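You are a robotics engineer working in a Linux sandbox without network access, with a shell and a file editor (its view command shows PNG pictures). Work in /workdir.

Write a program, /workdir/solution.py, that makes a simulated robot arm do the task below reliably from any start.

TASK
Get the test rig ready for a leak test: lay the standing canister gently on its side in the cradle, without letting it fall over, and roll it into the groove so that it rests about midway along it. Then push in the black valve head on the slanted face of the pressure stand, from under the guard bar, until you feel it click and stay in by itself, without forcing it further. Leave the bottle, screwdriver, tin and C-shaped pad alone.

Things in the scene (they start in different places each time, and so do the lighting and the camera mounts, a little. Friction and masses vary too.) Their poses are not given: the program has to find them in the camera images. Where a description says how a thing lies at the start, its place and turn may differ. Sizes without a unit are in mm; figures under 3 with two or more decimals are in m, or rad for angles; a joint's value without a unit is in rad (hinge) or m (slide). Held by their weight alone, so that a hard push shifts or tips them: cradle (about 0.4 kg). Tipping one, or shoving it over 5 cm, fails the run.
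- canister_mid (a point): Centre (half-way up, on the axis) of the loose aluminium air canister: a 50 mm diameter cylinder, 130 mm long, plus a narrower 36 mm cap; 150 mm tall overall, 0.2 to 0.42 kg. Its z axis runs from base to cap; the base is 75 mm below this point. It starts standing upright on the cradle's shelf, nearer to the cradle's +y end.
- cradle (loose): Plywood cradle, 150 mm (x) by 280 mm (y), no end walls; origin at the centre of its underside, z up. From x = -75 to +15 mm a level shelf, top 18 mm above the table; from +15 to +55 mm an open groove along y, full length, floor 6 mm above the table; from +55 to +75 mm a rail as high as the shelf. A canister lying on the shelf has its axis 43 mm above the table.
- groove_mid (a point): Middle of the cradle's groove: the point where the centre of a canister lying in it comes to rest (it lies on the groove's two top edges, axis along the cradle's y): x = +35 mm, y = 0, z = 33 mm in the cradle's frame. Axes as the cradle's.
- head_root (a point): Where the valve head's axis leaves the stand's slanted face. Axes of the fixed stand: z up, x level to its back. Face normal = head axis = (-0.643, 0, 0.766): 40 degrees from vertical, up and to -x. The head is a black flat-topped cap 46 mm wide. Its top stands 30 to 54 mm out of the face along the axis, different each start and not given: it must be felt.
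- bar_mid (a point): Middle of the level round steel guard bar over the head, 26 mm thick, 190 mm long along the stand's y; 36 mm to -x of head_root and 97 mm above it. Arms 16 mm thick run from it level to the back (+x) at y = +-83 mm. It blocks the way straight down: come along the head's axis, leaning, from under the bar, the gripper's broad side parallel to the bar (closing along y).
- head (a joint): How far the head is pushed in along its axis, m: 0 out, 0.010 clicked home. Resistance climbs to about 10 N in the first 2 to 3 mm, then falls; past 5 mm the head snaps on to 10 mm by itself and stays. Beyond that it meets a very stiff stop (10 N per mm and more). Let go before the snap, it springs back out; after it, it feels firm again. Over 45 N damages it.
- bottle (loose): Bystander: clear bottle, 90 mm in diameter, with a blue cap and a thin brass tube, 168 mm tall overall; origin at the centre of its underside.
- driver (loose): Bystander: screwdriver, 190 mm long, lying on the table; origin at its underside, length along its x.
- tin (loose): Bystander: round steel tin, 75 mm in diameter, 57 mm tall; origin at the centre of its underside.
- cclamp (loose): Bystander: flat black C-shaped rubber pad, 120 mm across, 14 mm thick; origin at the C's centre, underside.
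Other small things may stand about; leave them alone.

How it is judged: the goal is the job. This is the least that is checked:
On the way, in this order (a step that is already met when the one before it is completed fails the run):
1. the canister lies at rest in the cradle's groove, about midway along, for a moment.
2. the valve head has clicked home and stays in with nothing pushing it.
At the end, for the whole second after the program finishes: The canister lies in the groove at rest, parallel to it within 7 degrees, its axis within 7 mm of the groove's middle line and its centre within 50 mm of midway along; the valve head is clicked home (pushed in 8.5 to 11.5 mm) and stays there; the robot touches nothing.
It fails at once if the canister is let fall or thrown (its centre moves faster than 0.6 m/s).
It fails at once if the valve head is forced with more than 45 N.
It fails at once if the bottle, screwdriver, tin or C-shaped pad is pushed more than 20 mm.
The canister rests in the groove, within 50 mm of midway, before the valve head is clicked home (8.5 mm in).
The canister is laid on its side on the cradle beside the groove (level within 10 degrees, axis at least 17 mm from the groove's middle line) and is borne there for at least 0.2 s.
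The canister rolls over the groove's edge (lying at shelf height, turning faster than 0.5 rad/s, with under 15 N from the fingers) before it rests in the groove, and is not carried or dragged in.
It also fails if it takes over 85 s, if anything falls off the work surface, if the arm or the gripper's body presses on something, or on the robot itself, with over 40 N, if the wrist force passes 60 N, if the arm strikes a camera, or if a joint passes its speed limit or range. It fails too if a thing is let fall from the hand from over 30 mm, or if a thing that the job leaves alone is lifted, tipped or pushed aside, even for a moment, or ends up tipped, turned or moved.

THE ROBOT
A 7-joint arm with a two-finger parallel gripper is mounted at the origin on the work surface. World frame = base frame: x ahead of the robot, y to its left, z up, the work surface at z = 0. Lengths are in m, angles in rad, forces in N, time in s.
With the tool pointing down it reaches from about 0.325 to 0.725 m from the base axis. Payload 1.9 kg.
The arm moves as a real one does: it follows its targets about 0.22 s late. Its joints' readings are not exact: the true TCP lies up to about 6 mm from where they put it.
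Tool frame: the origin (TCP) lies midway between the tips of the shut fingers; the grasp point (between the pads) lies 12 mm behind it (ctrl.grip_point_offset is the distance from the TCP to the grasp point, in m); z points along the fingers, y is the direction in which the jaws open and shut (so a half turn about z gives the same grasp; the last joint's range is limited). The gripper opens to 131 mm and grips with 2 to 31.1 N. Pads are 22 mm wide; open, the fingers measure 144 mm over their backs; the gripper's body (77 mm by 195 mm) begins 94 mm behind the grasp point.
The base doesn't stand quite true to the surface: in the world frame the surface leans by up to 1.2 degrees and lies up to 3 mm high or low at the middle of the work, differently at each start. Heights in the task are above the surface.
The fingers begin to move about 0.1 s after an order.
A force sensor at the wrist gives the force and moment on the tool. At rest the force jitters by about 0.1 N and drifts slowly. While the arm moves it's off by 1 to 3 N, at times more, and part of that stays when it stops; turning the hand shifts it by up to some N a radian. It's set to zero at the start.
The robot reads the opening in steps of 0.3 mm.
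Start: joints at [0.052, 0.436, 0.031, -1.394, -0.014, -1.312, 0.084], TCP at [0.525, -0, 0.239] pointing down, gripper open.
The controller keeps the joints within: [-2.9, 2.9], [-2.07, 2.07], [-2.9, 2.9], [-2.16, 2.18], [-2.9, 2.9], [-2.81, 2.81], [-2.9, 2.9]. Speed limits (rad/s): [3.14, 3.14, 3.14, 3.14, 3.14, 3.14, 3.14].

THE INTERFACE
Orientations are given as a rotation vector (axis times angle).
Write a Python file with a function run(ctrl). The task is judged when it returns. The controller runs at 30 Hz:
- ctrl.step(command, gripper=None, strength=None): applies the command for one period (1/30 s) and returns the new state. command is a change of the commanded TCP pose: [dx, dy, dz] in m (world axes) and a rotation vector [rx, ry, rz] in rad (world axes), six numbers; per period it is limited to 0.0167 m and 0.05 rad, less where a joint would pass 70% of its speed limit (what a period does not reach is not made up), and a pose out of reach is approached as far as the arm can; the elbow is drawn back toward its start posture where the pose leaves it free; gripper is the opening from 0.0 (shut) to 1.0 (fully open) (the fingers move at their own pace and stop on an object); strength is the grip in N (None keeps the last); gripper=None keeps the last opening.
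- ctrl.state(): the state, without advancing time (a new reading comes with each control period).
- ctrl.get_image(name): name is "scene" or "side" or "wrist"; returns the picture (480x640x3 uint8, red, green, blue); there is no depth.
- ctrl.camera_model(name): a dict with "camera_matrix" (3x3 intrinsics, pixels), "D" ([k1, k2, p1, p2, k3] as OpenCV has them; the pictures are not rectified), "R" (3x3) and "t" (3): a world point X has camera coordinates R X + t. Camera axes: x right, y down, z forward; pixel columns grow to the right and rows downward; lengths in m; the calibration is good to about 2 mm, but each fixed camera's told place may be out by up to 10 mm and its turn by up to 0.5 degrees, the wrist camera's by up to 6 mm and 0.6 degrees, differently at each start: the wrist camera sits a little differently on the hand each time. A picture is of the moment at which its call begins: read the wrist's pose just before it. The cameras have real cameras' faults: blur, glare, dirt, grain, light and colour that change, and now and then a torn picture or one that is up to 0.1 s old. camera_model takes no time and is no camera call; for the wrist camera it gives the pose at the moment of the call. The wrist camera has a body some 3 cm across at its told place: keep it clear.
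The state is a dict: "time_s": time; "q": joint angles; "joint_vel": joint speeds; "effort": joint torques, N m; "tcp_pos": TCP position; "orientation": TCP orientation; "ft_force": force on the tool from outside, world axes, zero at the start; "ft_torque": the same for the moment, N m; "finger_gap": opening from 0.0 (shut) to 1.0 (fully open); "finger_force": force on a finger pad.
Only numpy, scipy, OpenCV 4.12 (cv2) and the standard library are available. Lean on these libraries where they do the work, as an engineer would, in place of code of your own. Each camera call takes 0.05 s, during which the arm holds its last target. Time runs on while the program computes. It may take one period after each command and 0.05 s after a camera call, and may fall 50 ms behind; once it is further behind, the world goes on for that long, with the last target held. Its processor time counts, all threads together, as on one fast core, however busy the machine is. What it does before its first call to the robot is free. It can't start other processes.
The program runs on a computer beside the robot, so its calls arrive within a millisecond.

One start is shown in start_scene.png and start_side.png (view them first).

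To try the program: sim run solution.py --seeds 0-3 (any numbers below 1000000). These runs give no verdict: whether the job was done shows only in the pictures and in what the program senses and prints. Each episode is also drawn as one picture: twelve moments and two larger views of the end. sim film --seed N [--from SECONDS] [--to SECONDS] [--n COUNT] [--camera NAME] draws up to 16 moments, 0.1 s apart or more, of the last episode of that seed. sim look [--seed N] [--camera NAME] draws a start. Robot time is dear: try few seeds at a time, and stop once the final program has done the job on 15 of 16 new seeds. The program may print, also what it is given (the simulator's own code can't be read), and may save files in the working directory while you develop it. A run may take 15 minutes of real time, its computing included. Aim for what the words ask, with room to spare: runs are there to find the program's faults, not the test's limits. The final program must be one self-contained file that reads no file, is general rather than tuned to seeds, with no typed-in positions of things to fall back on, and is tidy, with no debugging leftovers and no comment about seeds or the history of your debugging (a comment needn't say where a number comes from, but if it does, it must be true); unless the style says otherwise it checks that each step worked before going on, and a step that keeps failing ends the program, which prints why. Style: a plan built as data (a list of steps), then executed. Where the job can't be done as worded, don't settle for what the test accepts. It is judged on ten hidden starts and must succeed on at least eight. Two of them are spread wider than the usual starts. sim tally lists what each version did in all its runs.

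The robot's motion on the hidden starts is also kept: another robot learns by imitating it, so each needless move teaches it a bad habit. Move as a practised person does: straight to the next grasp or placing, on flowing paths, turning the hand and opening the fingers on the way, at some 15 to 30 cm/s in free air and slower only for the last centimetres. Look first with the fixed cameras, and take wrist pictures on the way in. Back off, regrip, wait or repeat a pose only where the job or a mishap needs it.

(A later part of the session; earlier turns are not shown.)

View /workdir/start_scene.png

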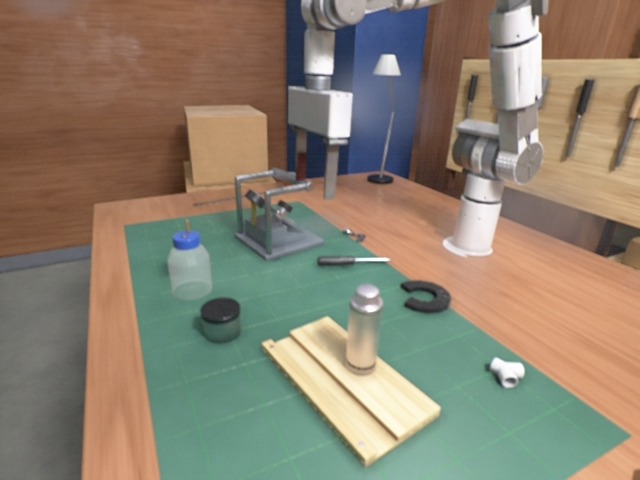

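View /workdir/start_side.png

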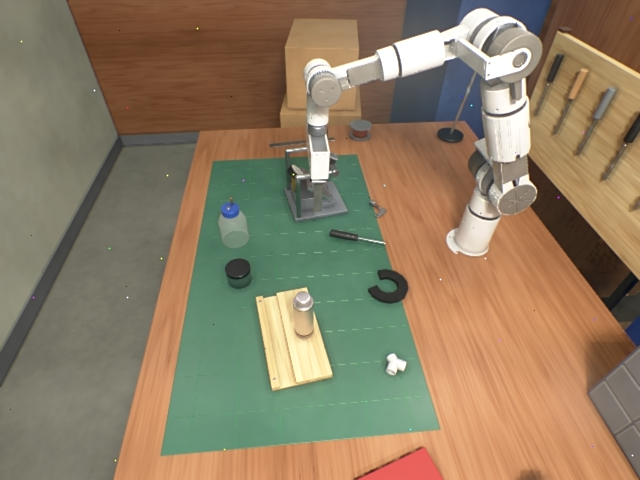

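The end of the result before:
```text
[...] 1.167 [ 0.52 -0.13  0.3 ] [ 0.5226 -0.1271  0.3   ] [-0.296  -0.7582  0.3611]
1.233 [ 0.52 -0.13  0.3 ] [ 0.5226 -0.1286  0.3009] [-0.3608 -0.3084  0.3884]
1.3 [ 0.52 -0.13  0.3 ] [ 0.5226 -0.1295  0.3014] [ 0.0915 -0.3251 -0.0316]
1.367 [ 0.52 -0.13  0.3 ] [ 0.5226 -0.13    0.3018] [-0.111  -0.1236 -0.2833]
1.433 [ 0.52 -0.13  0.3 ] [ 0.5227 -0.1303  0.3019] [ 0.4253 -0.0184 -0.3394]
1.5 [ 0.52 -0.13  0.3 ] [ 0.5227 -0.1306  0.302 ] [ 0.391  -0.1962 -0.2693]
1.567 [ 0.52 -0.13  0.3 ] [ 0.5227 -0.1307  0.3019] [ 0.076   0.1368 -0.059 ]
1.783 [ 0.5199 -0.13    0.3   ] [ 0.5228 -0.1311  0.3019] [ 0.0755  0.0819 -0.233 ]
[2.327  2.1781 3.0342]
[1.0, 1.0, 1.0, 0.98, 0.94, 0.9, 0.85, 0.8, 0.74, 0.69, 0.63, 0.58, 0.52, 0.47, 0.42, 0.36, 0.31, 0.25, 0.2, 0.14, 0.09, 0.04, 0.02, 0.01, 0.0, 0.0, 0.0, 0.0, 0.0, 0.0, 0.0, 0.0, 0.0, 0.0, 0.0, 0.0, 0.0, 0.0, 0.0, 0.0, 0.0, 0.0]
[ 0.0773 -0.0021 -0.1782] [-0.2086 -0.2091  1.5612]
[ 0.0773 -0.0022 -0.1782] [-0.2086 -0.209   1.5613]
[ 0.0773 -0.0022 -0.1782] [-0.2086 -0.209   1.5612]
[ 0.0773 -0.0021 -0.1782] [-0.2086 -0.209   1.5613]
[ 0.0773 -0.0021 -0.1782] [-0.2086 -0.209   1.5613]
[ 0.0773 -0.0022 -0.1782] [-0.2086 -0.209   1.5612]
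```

```bash
cd /workdir; cat > tri.py <<'E'
import pickle,numpy as np,cv2
np.set_printoptions(precision=1,suppress=True)
S=pickle.load(open('data/survey.pkl','rb'))['shots']
def tri(obs):
    A=[];b=[]
    for i,uv in obs.items():
        m=S[i]['model']; x=cv2.undistortPoints(np.array([[uv]],float),m['camera_matrix'],m['D'])[0,0]
        d=m['R'].T@np.r_[x,1]; d/=np.linalg.norm(d); c=-m['R'].T@m['t']; M=np.eye(3)-np.outer(d,d); A.append(M); b.append(M@c)
    return np.linalg.lstsq(np.vstack(A),np.concatenate(b),rcond=None)[0]*1000
P=dict(bFL={1:(198,327),3:(196,260),4:(345,236)},bFR={1:(373,327),2:(354,250)},bBL={3:(209,64),4:(191,220),0:(231,42)},
jL={0:(197,18),1:(181,82),3:(313,60),4:(166,109)},jR={0:(445,64),1:(370,82),2:(325,17),3:(479,108)},
barL={3:(276,251),4:(297,131),1:(141,211)},barR={2:(298,186),1:(397,209)},gauge={0:(319,75),1:(278,124),2:(249,47),3:(377,114),4:(215,79)},
head={0:(301,186),3:(333,210),1:(279,232)},fTL={0:(236,96),1:(214,167),3:(287,131)},fTR={0:(392,125),1:(346,166),3:(404,148)},fBL={1:(219,278),3:(240,226)})
X={k:tri(v) for k,v in P.items()}
bm=(X['barL']+X['barR'])/2; y=X['jL']-X['jR']+X['barL']-X['barR']; y[2]=0; y/=np.linalg.norm(y); x=np.cross(y,[0,0,1]); o=bm+36*x; o[2]=0
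print(o,np.degrees(np.arctan2(x[1],x[0])))
for k,v in X.items(): print(k,v,np.array([x,y,[0,0,1]])@(v-o))
cv2.imwrite('pics/t.png',np.vstack([np.hstack([cv2.resize(S[i]['img'][0:330,110:500,::-1],None,fx=2.4,fy=2.4,interpolation=cv2.INTER_CUBIC) for i in r]) for r in ((0,1),(3,4))]))
E
python3 tri.py
```

View /workdir/pics/t.png

```text
[ 564.9 -114.1    0. ] -10.274638516828459
bFL [493.4  -7.2   5.3] [-89.4  92.5   5.3]
bFR [ 462.7 -191.1   -4.1] [-86.8 -93.9  -4.1]
bBL [683.9 -35.2   2.2] [103.1  98.9   2.2]
jL [668.  -47.1 174.7] [ 89.5  84.3 174.7]
jR [ 637.6 -209.7  177.3] [ 88.6 -81.  177.3]
barL [545.8 -14.6 178.3] [-36.5  94.5 178.3]
barR [ 513.  -200.8  174.7] [-35.5 -94.5 174.7]
gauge [ 635.2 -125.6  142.9] [ 71.2   1.3 142.9]
head [ 546.4 -111.   101.9] [-18.7  -0.3 101.9]
fTL [620.2 -59.3 112.8] [ 44.6  63.8 112.8]
fTR [ 599.9 -185.6  112.1] [ 47.2 -64.1 112.1]
fBL [530.1 -42.3  46.2] [-47.   64.5  46.2]
```

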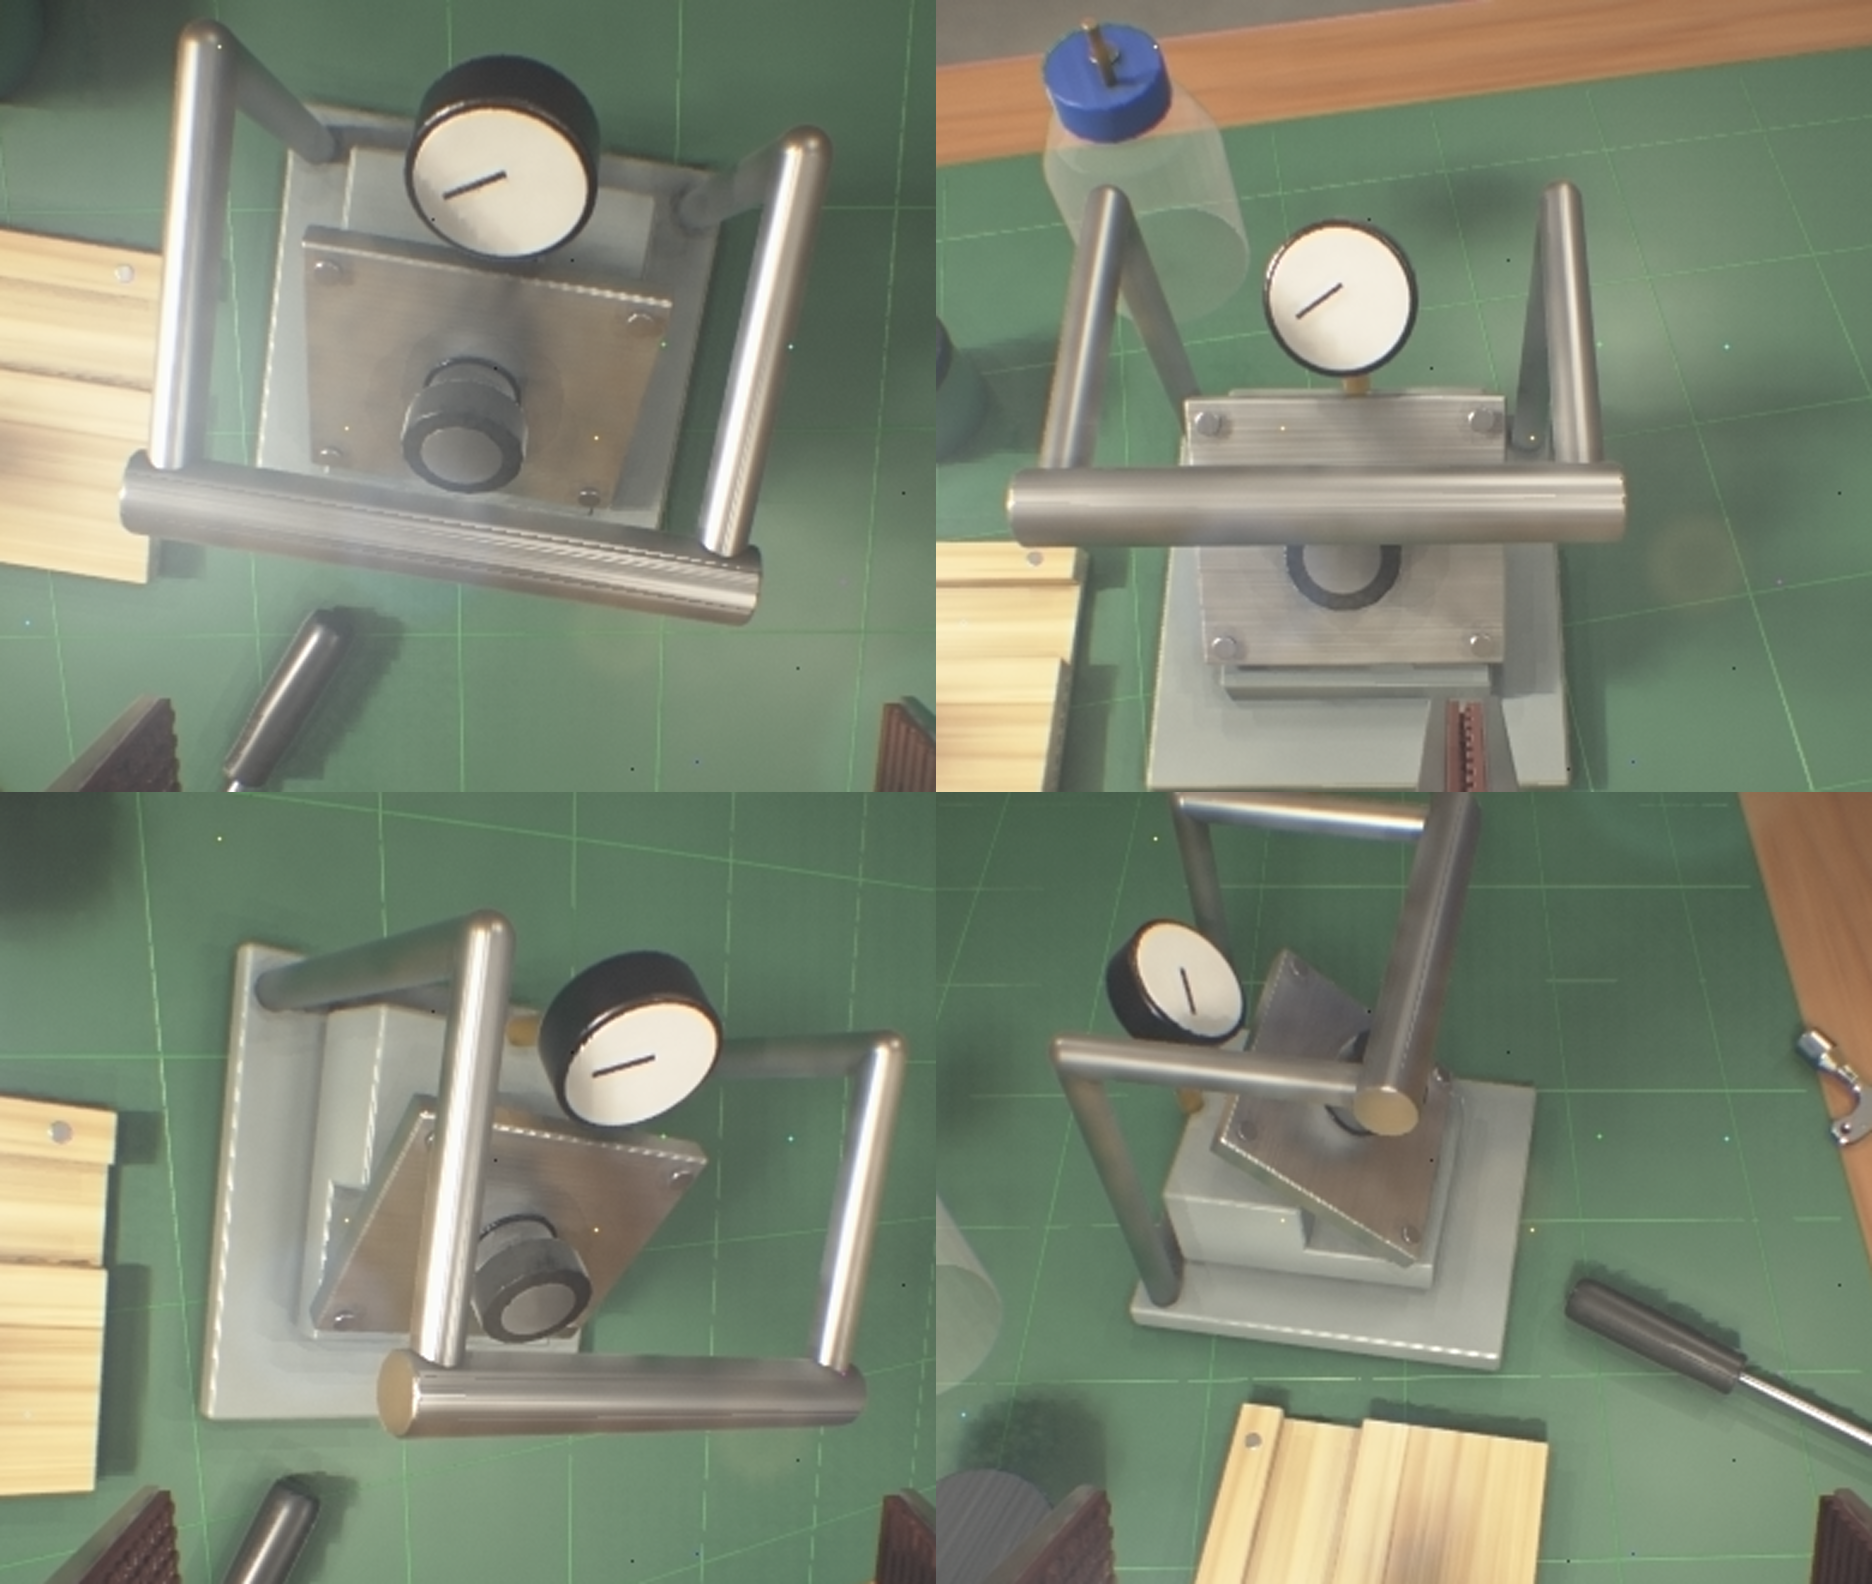

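```bash
cd /workdir; cat > t.py <<'E'
import pickle,numpy as np,cv2
from scipy.spatial.transform import Rotation as Ro
np.set_printoptions(precision=1,suppress=True)
out=[]
for s in range(16):
    d=pickle.load(open(f'data/s{s}.pkl','rb')); m=d['wrist']['model']; st=d['state']; Rt=Ro.from_rotvec(st['orientation']); c=-m['R'].T@m['t']
    print(s,1000*Rt.inv().apply(c-st['tcp_pos']),np.degrees((Rt.inv()*Ro.from_matrix(m['R'].T)).as_rotvec()),m['camera_matrix'][[0,0,1],[0,2,2]],1000*st['tcp_pos'])
    if s in (0,1,5,8,9,13):
        im=cv2.resize(d['wrist']['imgs'][0][...,::-1],None,fx=3,fy=3,interpolation=cv2.INTER_CUBIC)
        for sy in (1,-1):
            P=np.array([[11,65.5*sy,0],[-11,65.5*sy,0],[-11,65.5*sy,-50],[11,65.5*sy,-50]])/1000
            uv=cv2.projectPoints(Rt.apply(P)+st['tcp_pos'],cv2.Rodrigues(m['R'])[0],m['t'],m['camera_matrix'],m['D'])[0][:,0]
            cv2.polylines(im,[np.int32(uv*3+1)],True,(0,255,255))
        out.append(np.hstack([im[810:1350,240:630],im[810:1350,1350:1740]]))
cv2.imwrite('pics/t.png',np.vstack([np.hstack(out[i:i+2]) for i in (0,2,4)]))
E
python3 t.py
```

View /workdir/pics/t.png

```text
0 [  77.3   -2.2 -178.2] [-12.  -12.   89.5] [432.1 322.5 238.8] [522.4   1.2 236.2]
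1 [  77.4   -2.2 -178.1] [-12.  -12.   89.5] [432.1 322.5 238.8] [524.5   1.2 233.7]
2 [  77.3   -2.2 -178.2] [-12.  -12.   89.4] [432.1 322.5 238.8] [522.3   1.2 236.3]
3 [  77.3   -2.2 -178.1] [-12.  -12.   89.5] [432.1 322.5 238.8] [524.6   1.3 233.5]
4 [  77.3   -2.2 -178.2] [-12.  -12.   89.5] [432.1 322.5 238.8] [522.3   1.  236.2]
5 [  77.3   -2.2 -178.1] [-12.  -12.   89.4] [432.1 322.5 238.8] [521.9   1.2 231.5]
6 [  77.3   -2.2 -178.1] [-12.  -12.   89.4] [432.1 322.5 238.8] [521.8   1.1 231.6]
7 [  77.3   -2.2 -178.2] [-12.  -12.   89.4] [432.1 322.5 238.8] [522.4   1.2 236.3]
8 [  77.3   -2.2 -178.2] [-12.  -12.   89.5] [432.1 322.5 238.8] [524.9   1.2 238.3]
9 [  77.3   -2.2 -178.1] [-12.  -12.   89.4] [432.1 322.5 238.8] [524.6   1.1 233.7]
10 [  77.3   -2.2 -178.1] [-12.  -12.   89.4] [432.1 322.5 238.8] [524.5   1.3 233.7]
11 [  77.3   -2.2 -178.2] [-12.  -12.   89.5] [432.1 322.5 238.8] [522.4   1.  236.3]
12 [  77.3   -2.2 -178.2] [-12.  -12.   89.5] [432.1 322.5 238.8] [525.    1.1 238.4]
13 [  77.3   -2.2 -178.1] [-12.  -12.   89.4] [432.1 322.5 238.8] [521.9   1.1 231.6]
14 [  77.3   -2.2 -178.1] [-12.  -12.   89.5] [432.1 322.5 238.8] [524.6   1.1 233.6]
15 [  77.3   -2.2 -178.1] [-12.  -12.   89.5] [432.1 322.5 238.8] [524.6   1.4 233.6]
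```

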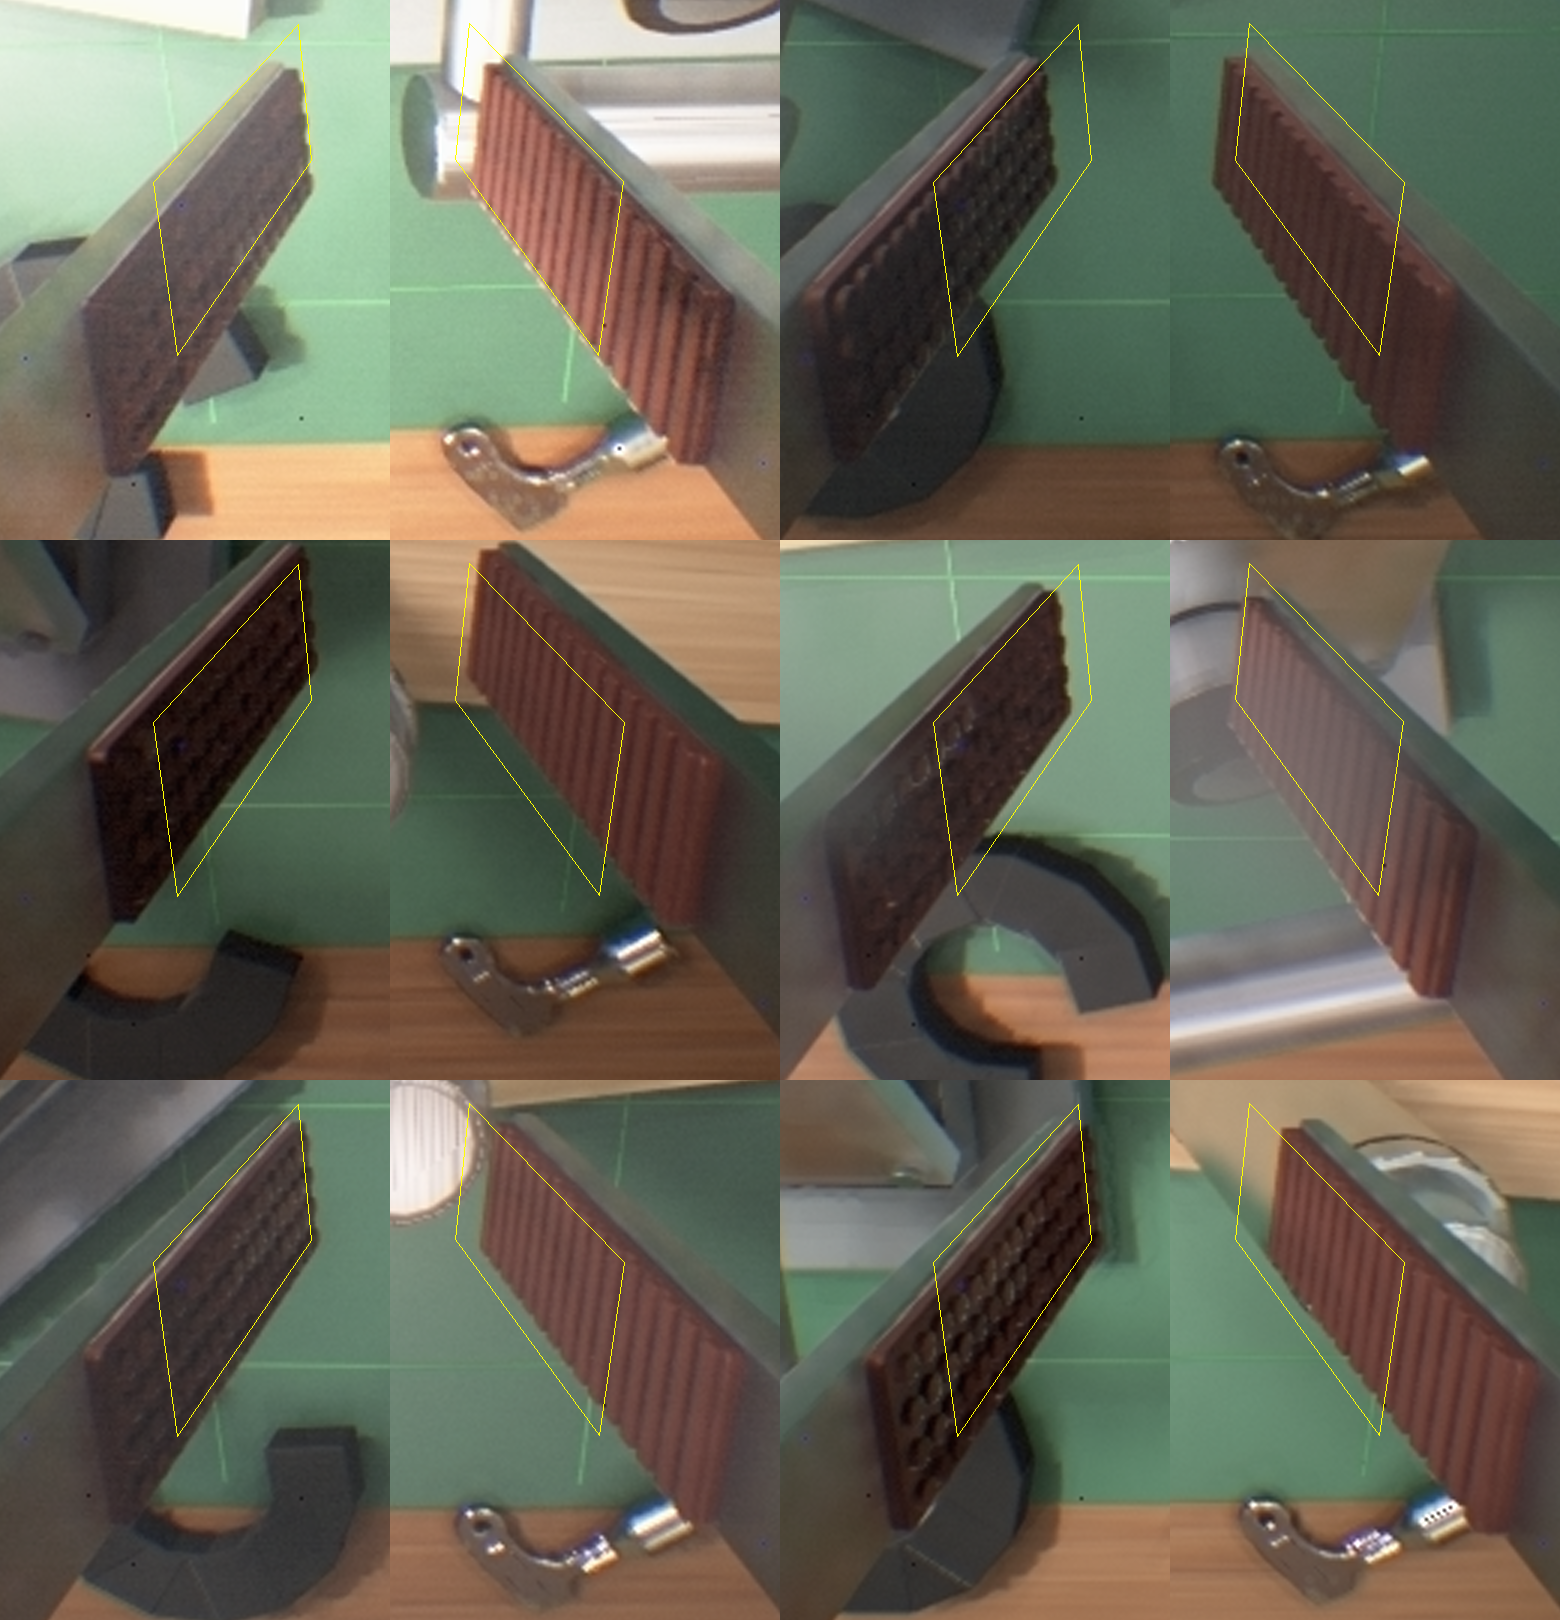

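```bash
cd /workdir; cat > t.py <<'E'
import pickle,numpy as np,cv2
for s in range(16):
    d=pickle.load(open(f'data/s{s}.pkl','rb'))
    o=[]
    for n in ('scene','side','wrist'):
        I=[cv2.GaussianBlur(i.astype('f4').mean(2),(0,0),1.2) for i in d[n]['imgs']]; I=[i/i.mean() for i in I]
        o+=[int((np.abs(I[i]-I[(i+1)%3])>.12).sum()) for i in range(3)]
    print(s,o)
E
python3 t.py
cat > vis.py <<'E'
from dataclasses import dataclass
import cv2
import numpy as np
from scipy.spatial.transform import Rotation

cv2.setNumThreads(1)
MM = 1e-3
DEG = np.pi / 180
X, Y, Z = np.eye(3)


def frame(pos=(0, 0, 0), turn=(0, 0, 0)):
    """4x4 pose from a position and a rotation vector."""
    T = np.eye(4)
    T[:3, :3] = cv2.Rodrigues(np.array(turn, float))[0]
    T[:3, 3] = pos
    return T


def carry(T, points):
    return points @ T[:3, :3].T + T[:3, 3]


def unit(v):
    return v / (np.linalg.norm(v, axis=-1, keepdims=True) + 1e-12)


@dataclass
class Solid:
    """A box, or a cylinder along its z, given by its pose and half sizes."""
    pose: np.ndarray
    half: np.ndarray
    is_round: bool
    drawn: bool = True

    def edges(self, eye, spacing):
        """Points and directions along the edges, as seen from the eye."""
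        eye = carry(np.linalg.inv(self.pose), eye)
        points, tangents, lines = [], [], []
        if self.is_round:
            r, _, h = self.half
            a = np.linspace(0, 2 * np.pi, max(8, int(2 * np.pi * r / spacing)), endpoint=False)
            for z in (-h, h):
                points.append(np.c_[r * np.cos(a), r * np.sin(a), np.full_like(a, z)])
                tangents.append(np.c_[-np.sin(a), np.cos(a), 0 * a])
            spread = np.arccos(min(1, r / np.hypot(*eye[:2])))
            for a in np.arctan2(eye[1], eye[0]) + np.array([-spread, spread]):
                lines.append((r * np.array([np.cos(a), np.sin(a), 0]), 2))
        else:
            for k in range(3):
                for signs in ([0, 1, 1], [0, 1, -1], [0, -1, 1], [0, -1, -1]):
                    lines.append((self.half * np.roll(signs, k), k))
        for middle, k in lines:
            n = int(2 * self.half[k] / spacing)
            along = (2 * np.arange(n) + 1 - n) / max(n, 1) * self.half[k]
            points.append(middle + np.outer(along, np.eye(3)[k]))
            tangents.append(np.tile(np.eye(3)[k], (n, 1)))
        return carry(self.pose, np.vstack(points)), np.vstack(tangents) @ self.pose[:3, :3].T

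    def hides(self, eye, points, margin):
        """Which of the points lie behind the solid, grown by the margin."""
        inverse = np.linalg.inv(self.pose)
        eye = carry(inverse, eye)
        ray = carry(inverse, points) - eye + 1e-12
        half = self.half + margin
        a, b = (-half - eye) / ray, (half - eye) / ray
        enter, leave = np.minimum(a, b).max(1), np.maximum(a, b).min(1)
        if self.is_round:
            square = (ray[:, :2] ** 2).sum(1)
            nearest = -ray[:, :2] @ eye[:2] / square
            chord = np.sqrt(np.maximum(nearest ** 2 - (eye[:2] @ eye[:2] - half[0] ** 2) / square, 0))
            enter, leave = np.maximum(enter, nearest - chord), np.minimum(leave, nearest + chord)
        return np.maximum(enter, 0) < np.minimum(leave, 1)


def box(x, y, z, pose=np.eye(4), drawn=True):
    """Box from its extents in mm."""
    extent = np.array([x, y, z]) * MM
    return Solid(pose @ frame(extent.mean(1)), np.ptp(extent, axis=1) / 2, False, drawn)


def rod(a, b, diameter, pose=np.eye(4), drawn=True):
    """Cylinder from its two ends and its diameter in mm."""
    a, b = np.array(a) * MM, np.array(b) * MM
    turn = Rotation.align_vectors([b - a], [Z])[0].as_rotvec()
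    half = np.array([diameter * MM, diameter * MM, np.linalg.norm(b - a)]) / 2
    return Solid(pose @ frame((a + b) / 2, turn), half, True, drawn)


def shapes(root=90, bx0=-90, bx1=100, by=95, bz=12, px=89, fx=60, fy=65, fz=8, gx=95, gz=3, gd=63, gt=25, gf=55,
           padx=10.5, padl=66, padt=3, pad0=0, padin=65.5, body=130, cap=150, capd=36):
    FACE = frame((0, 0, root * MM), (0, -40 * DEG, 0))
    bar = root + 97
    return {
        "cradle": [box((-75, 15), (-140, 140), (0, 18)), box((55, 75), (-140, 140), (0, 18)),
                   box((14, 56), (-140, 140), (0, 6), drawn=False)],
        "canister": [rod((0, 0, 18), (0, 0, 18 + body), 50), rod((0, 0, 17 + body), (0, 0, 18 + cap), capd)],
        "stand": [box((bx0, bx1), (-by, by), (0, bz)),
                  rod((-36, -95, bar), (-36, 95, bar), 26),
                  *[rod((-36, y, bar), (px, y, bar), 16) for y in (-83, 83)],
                  *[rod((px, y, bz), (px, y, bar), 16) for y in (-83, 83)],
                  box((-fx, fx), (-fy, fy), (-fz, 0), FACE),
                  rod((gx, 0, gz - gt), (gx, 0, gz), gd, FACE),
                  rod((gx, 0, gz - 1), (gx, 0, gz + .1), gf, FACE),
                  rod((0, 0, 0), (0, 0, 45), 46, FACE, drawn=False),
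                  box((0, 85), (-60, 60), (0, 60), drawn=False),
                  box((-55, 85), (-60, 60), (0, 32), drawn=False)],
        "pads": [box((-padx, padx), (s * padin, s * (padin + padt)), (-padl, pad0)) for s in (-1, 1)],
    }


SHAPES = shapes()


def hand_shape(gap):
    """What the hand hides: the fingers at the given opening in mm, the body and the wrist."""
    return [*[box((-12, 12), (s * gap / 2, s * (gap / 2 + 11)), (-110, 0)) for s in (-1, 1)],
            box((-39, 39), (-98, 98), (-190, -106)), rod((0, 0, -380), (0, 0, -190), 80)]


class View:
    """One picture, undistorted and reduced to log colours, with the camera and hand poses."""

    def __init__(self, name, model, image, state):
        self.name = name
        self.K = np.array(model["camera_matrix"])
        self.told = np.linalg.inv(frame(model["t"], cv2.Rodrigues(np.array(model["R"]))[0]))
        self.hand = frame(state["tcp_pos"], state["orientation"])
        self.hand_solids = hand_shape(131 * state["finger_gap"])
        self.image = image = cv2.undistort(cv2.medianBlur(image, 3), self.K, np.array(model["D"]))
        log = cv2.log(cv2.GaussianBlur(image.astype(np.float32) + 15, (0, 0), 0.7))
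        self.colour = cv2.transform(log, np.array([[.13, .13, .13], [-1, 1, 0], [.3, .3, -.6]]))
        self.fields = {}

    def project(self, points):
        """Pixels of points given in the camera's frame."""
        return points[..., :2] / np.maximum(points[..., 2:], 1e-3) * np.diag(self.K)[:2] + self.K[:2, 2]

    def edge_field(self, blur):
        """Edge direction (as a double-angle vector) times a saturating edge strength."""
        if blur not in self.fields:
            gx, gy = (cv2.Sobel(self.colour, -1, *d, scale=1 / 8) for d in ((1, 0), (0, 1)))
            xx, xy, yy = (cv2.transform(p, np.ones((1, 3))) for p in (gx * gx, gx * gy, gy * gy))
            norm = xx + yy + 0.025 ** 2
            self.fields[blur] = cv2.GaussianBlur(cv2.merge([(xx - yy) / norm, 2 * xy / norm]), (0, 0), blur)
        return self.fields[blur]


def sample(image, pixels):
    return cv2.remap(image, pixels.astype(np.float32), None, cv2.INTER_LINEAR)


WORK_MIDDLE = np.array([0.525, 0, 0])


class World:
    """Estimated poses (position and rotation vector) of the table, the things on it and the camera errors."""

    def __init__(self):
        self.state = {name: np.zeros(6) for name in ("table", "scene", "side", "wrist")}

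    def pose(self, name, view=None):
        if name == "pads":
            return view.hand
        table = frame(WORK_MIDDLE) @ frame(*self.state["table"].reshape(2, 3)) @ frame(-WORK_MIDDLE)
        return table @ frame(*self.state[name].reshape(2, 3))

    def camera(self, view):
        return view.told @ frame(*self.state[view.name].reshape(2, 3))

    def in_camera(self, name, view):
        return np.linalg.inv(self.camera(view)) @ self.pose(name, view)

    def outline(self, name, view, spacing):
        """Visible edge points of a thing, in its own frame, and their normals in the picture."""
        to_camera = self.in_camera(name, view)
        eye = np.linalg.inv(to_camera)[:3, 3]
        points, tangents = map(np.vstack, zip(*(s.edges(eye, spacing) for s in SHAPES[name] if s.drawn)))
        blockers = [(self.pose(name, view), SHAPES[name], -0.3 * MM)]
        if name != "pads":
            blockers += [(self.pose(other), SHAPES[other], -0.3 * MM if other == "cradle" else 3 * MM)
                         for other in SHAPES if other != name and other in self.state]
            blockers.append((view.hand, view.hand_solids, 3 * MM))
        for pose, solids, margin in blockers:
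            T = np.linalg.inv(pose) @ self.pose(name, view)
            for solid in solids:
                seen = ~solid.hides(carry(T, eye), carry(T, points), margin)
                points, tangents = points[seen], tangents[seen]
        pixels = view.project(carry(to_camera, points))
        along = unit(view.project(carry(to_camera, points + MM * tangents)) - pixels)
        inside = np.all((pixels > 6) & (pixels < (633, 473)), axis=1)
        return points[inside], along[inside, ::-1] * (1, -1)

    def sweep(self, name, views, shifts, blur, spacing=12 * MM):
        """Edge agreement of a thing for each shift (in its own frame) from its present pose."""
        total, count = np.zeros(len(shifts)), 20
        for view in views:
            points, normals = self.outline(name, view, spacing)
            if len(points):
                T = self.in_camera(name, view)
                moved = carry(T, points).astype(np.float32) + (shifts @ T[:3, :3].T).astype(np.float32)[:, None]
                doubled = np.c_[normals[:, 0] ** 2 - normals[:, 1] ** 2, 2 * normals.prod(1)]
                total += sample(view.edge_field(blur), view.project(moved)).reshape(len(shifts), -1) @ doubled.ravel()
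                count += len(points)
        return total / count

    def snap(self, name, views, shifts, blur, yaws=(0,)):
        """Moves a thing to the best of the given shifts and turns; returns the agreement there."""
        start, tries = self.state[name], []
        for yaw in yaws:
            self.state[name] = start + (0, 0, 0, 0, 0, yaw)
            scores = self.sweep(name, views, shifts, blur)
            shift = frame(turn=self.state[name][3:])[:3, :3] @ shifts[scores.argmax()]
            tries.append((scores.max(), self.state[name] + np.r_[shift, 0, 0, 0]))
        score, self.state[name] = max(tries, key=lambda t: t[0])
        return score

    def match(self, name, view, points, normals, reach):
        """Offset along each normal of the best edge nearby, and its strength from 0 to 1."""
        pixels = view.project(carry(self.in_camera(name, view), points))
        steps = np.arange(-reach - 1.5, reach + 2)
        across = pixels[:, None] + steps[:, None] * normals[:, None]
        along = normals[:, None, ::-1] * (1, -1)
        profile = sum(sample(view.colour, across + k * along) for k in (-1.5, 0, 1.5)) / 3
        slope = np.linalg.norm(np.diff(profile, axis=1), axis=2)
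        before, middle, after = slope[:, :-2], slope[:, 1:-1], slope[:, 2:]
        offsets = np.arange(-reach, reach + 1)
        strength = middle / (middle + 0.04) * ((middle >= before) & (middle > after))
        best = np.arange(len(points)), (strength * np.exp(-0.5 * (offsets / reach) ** 2)).argmax(1)
        fine = (after - before)[best] / np.maximum(2 * (2 * middle - before - after)[best], 1e-6)
        edge = pixels + (offsets[best[1]] + np.clip(fine, -0.5, 0.5))[:, None] * normals
        return edge, strength[best]

    def fit(self, names, views, freedom, reaches=(5, 4, 3, 2, 2), spacing=7 * MM):
        """Fits the things' edges to the pictures. freedom: state name -> prior spread of its six numbers."""
        free = [(key, i, s) for key, spread in freedom.items() for i, s in enumerate(spread) if s]
        start = {key: self.state[key].copy() for key in freedom}
        groups = [(name, view, *self.outline(name, view, spacing)) for name in names for view in views]
        groups = [g for g in groups if len(g[2])]

        def misfit(x, edges):
            for (key, i, spread), value in zip(free, x):
                self.state[key][i] = start[key][i] + spread * value
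            return np.concatenate([((view.project(carry(self.in_camera(name, view), points)) - edge) * normals).sum(1)
                                   for (name, view, points, normals), edge in zip(groups, edges)])

        x = np.zeros(len(free))
        zero = [0] * len(groups)
        J = np.array([misfit(x + d, zero) - misfit(x - d, zero) for d in 0.01 * np.eye(len(x))]).T / 0.02
        misfit(x, zero)
        for reach in reaches:
            edges, strengths = zip(*(self.match(*g, reach) for g in groups))
            strength = np.concatenate(strengths)
            r = misfit(x, edges)
            for _ in range(4):
                w = 0.25 * strength ** 2 / (1 + (r / (0.35 * reach)) ** 2)
                dx = -np.linalg.solve(J.T * w @ J + np.eye(len(x)), J.T @ (w * r) + x)
                x, r = x + dx, r + J @ dx
            r = misfit(x, edges)
        self.dbg = groups, edges, r, strength
        return np.mean((np.abs(r) < 1.2) & (strength > 0.3))


def grid(x, y, step):
    gx, gy = np.meshgrid(np.arange(-x, x + step / 2, step), np.arange(-y, y + step / 2, step))
    return np.c_[gx.ravel(), gy.ravel(), np.zeros(gx.size)]


CELL = 5 * MM
PLAN_ORIGIN = np.array([0.2, -0.6])
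PLAN_SIZE = (140, 240)


def plan_colours(world, view, height):
    """The picture's colours laid out on a level plane, relative to the mat's colour."""
    cells = np.indices(PLAN_SIZE).transpose(1, 2, 0) * CELL + PLAN_ORIGIN
    points = np.dstack([cells, np.full(PLAN_SIZE, height)])
    colours = sample(view.colour, view.project(carry(np.linalg.inv(world.camera(view)), points)))
    middle = colours[30:-20, 30:-30].reshape(-1, 3)
    return colours - np.median(middle[middle[:, 1] > np.median(middle[:, 1])], axis=0)


def patch_match(evidence, half, yaw):
    """Mean evidence inside a turned rectangle less the mean in a band around it, at every cell."""
    u, v = np.indices((81, 81)) * CELL - 40 * CELL
    out = np.maximum(abs(u * np.cos(yaw) + v * np.sin(yaw)) - half[0], abs(v * np.cos(yaw) - u * np.sin(yaw)) - half[1])
    inside, band = out < 0, (out > 0) & (out < 30 * MM)
    return cv2.filter2D(evidence, -1, inside / inside.sum() - band / band.sum())


def peak(scores):
    cell = np.unravel_index(scores.argmax(), scores.shape)
    return np.array(cell[-2:]) * CELL + PLAN_ORIGIN, cell[0]
E
cat > tv.py <<'E'
from vis import *
import pickle
rows=[]
for s in range(16):
    d=pickle.load(open(f'data/s{s}.pkl','rb')); w=World()
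    V=[View(n,d[n]['model'],d[n]['imgs'][0],d['state']) for n in ('scene','side')]
    rows.append(np.hstack([np.clip(plan_colours(w,v,.015)*[300,300,300]+[128,230,100],0,255) for v in V]))
cv2.imwrite('pics/t.png',np.vstack([np.hstack(rows[i:i+4]) for i in range(0,16,4)])[...,::-1])
for s in range(16):
    d=pickle.load(open(f'data/s{s}.pkl','rb')); w=World()
    V=[View(n,d[n]['model'],d[n]['imgs'][0],d['state']) for n in ('scene','side')]
    C=[plan_colours(w,v,.015) for v in V]
    rows[s]=np.vstack([np.hstack([np.clip(c[...,k]*300+o,0,255) for c in C]) for k,o in ((0,100),(1,230),(2,100))])
cv2.imwrite('pics/t.png',np.vstack([np.hstack(rows[i:i+4]) for i in range(0,16,4)]))
E
python3 tv.py
```

View /workdir/pics/t.png

```text
0 [64263, 143005, 6966, 22, 26, 2, 0, 11962, 11804]
1 [0, 0, 0, 76, 46, 40, 0, 23, 18]
2 [6, 0, 0, 0, 0, 0, 26, 28, 0]
3 [0, 0, 0, 12, 20, 31, 2, 66, 50]
4 [3, 8013, 0, 31, 7, 6, 0, 0, 0]
5 [75, 54, 23, 0, 0, 0, 24, 77, 72]
6 [31, 9, 17, 108517, 56017, 10132, 49, 2570, 355]
7 [0, 0, 0, 16, 17, 0, 1, 44, 32]
8 [0, 1, 1, 7, 0, 2, 0, 3, 0]
9 [0, 0, 0, 0, 0, 0, 3, 54, 62]
10 [23, 7, 4, 146479, 75928, 6040, 17, 9, 7]
11 [0, 0, 0, 234067, 208439, 170516, 0, 0, 0]
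12 [0, 0, 0, 178331, 132793, 56188, 142382, 183010, 47125]
13 [0, 0, 0, 3, 0, 2, 530, 123, 204]
14 [166558, 206249, 126072, 4, 2, 0, 23, 21, 17]
15 [9465, 4455, 0, 2, 10, 9, 0, 0, 0]
[ WARN:0@0.633] global loadsave.cpp:1063 imwrite_ Unsupported depth image for selected encoder is fallbacked to CV_8U.
```

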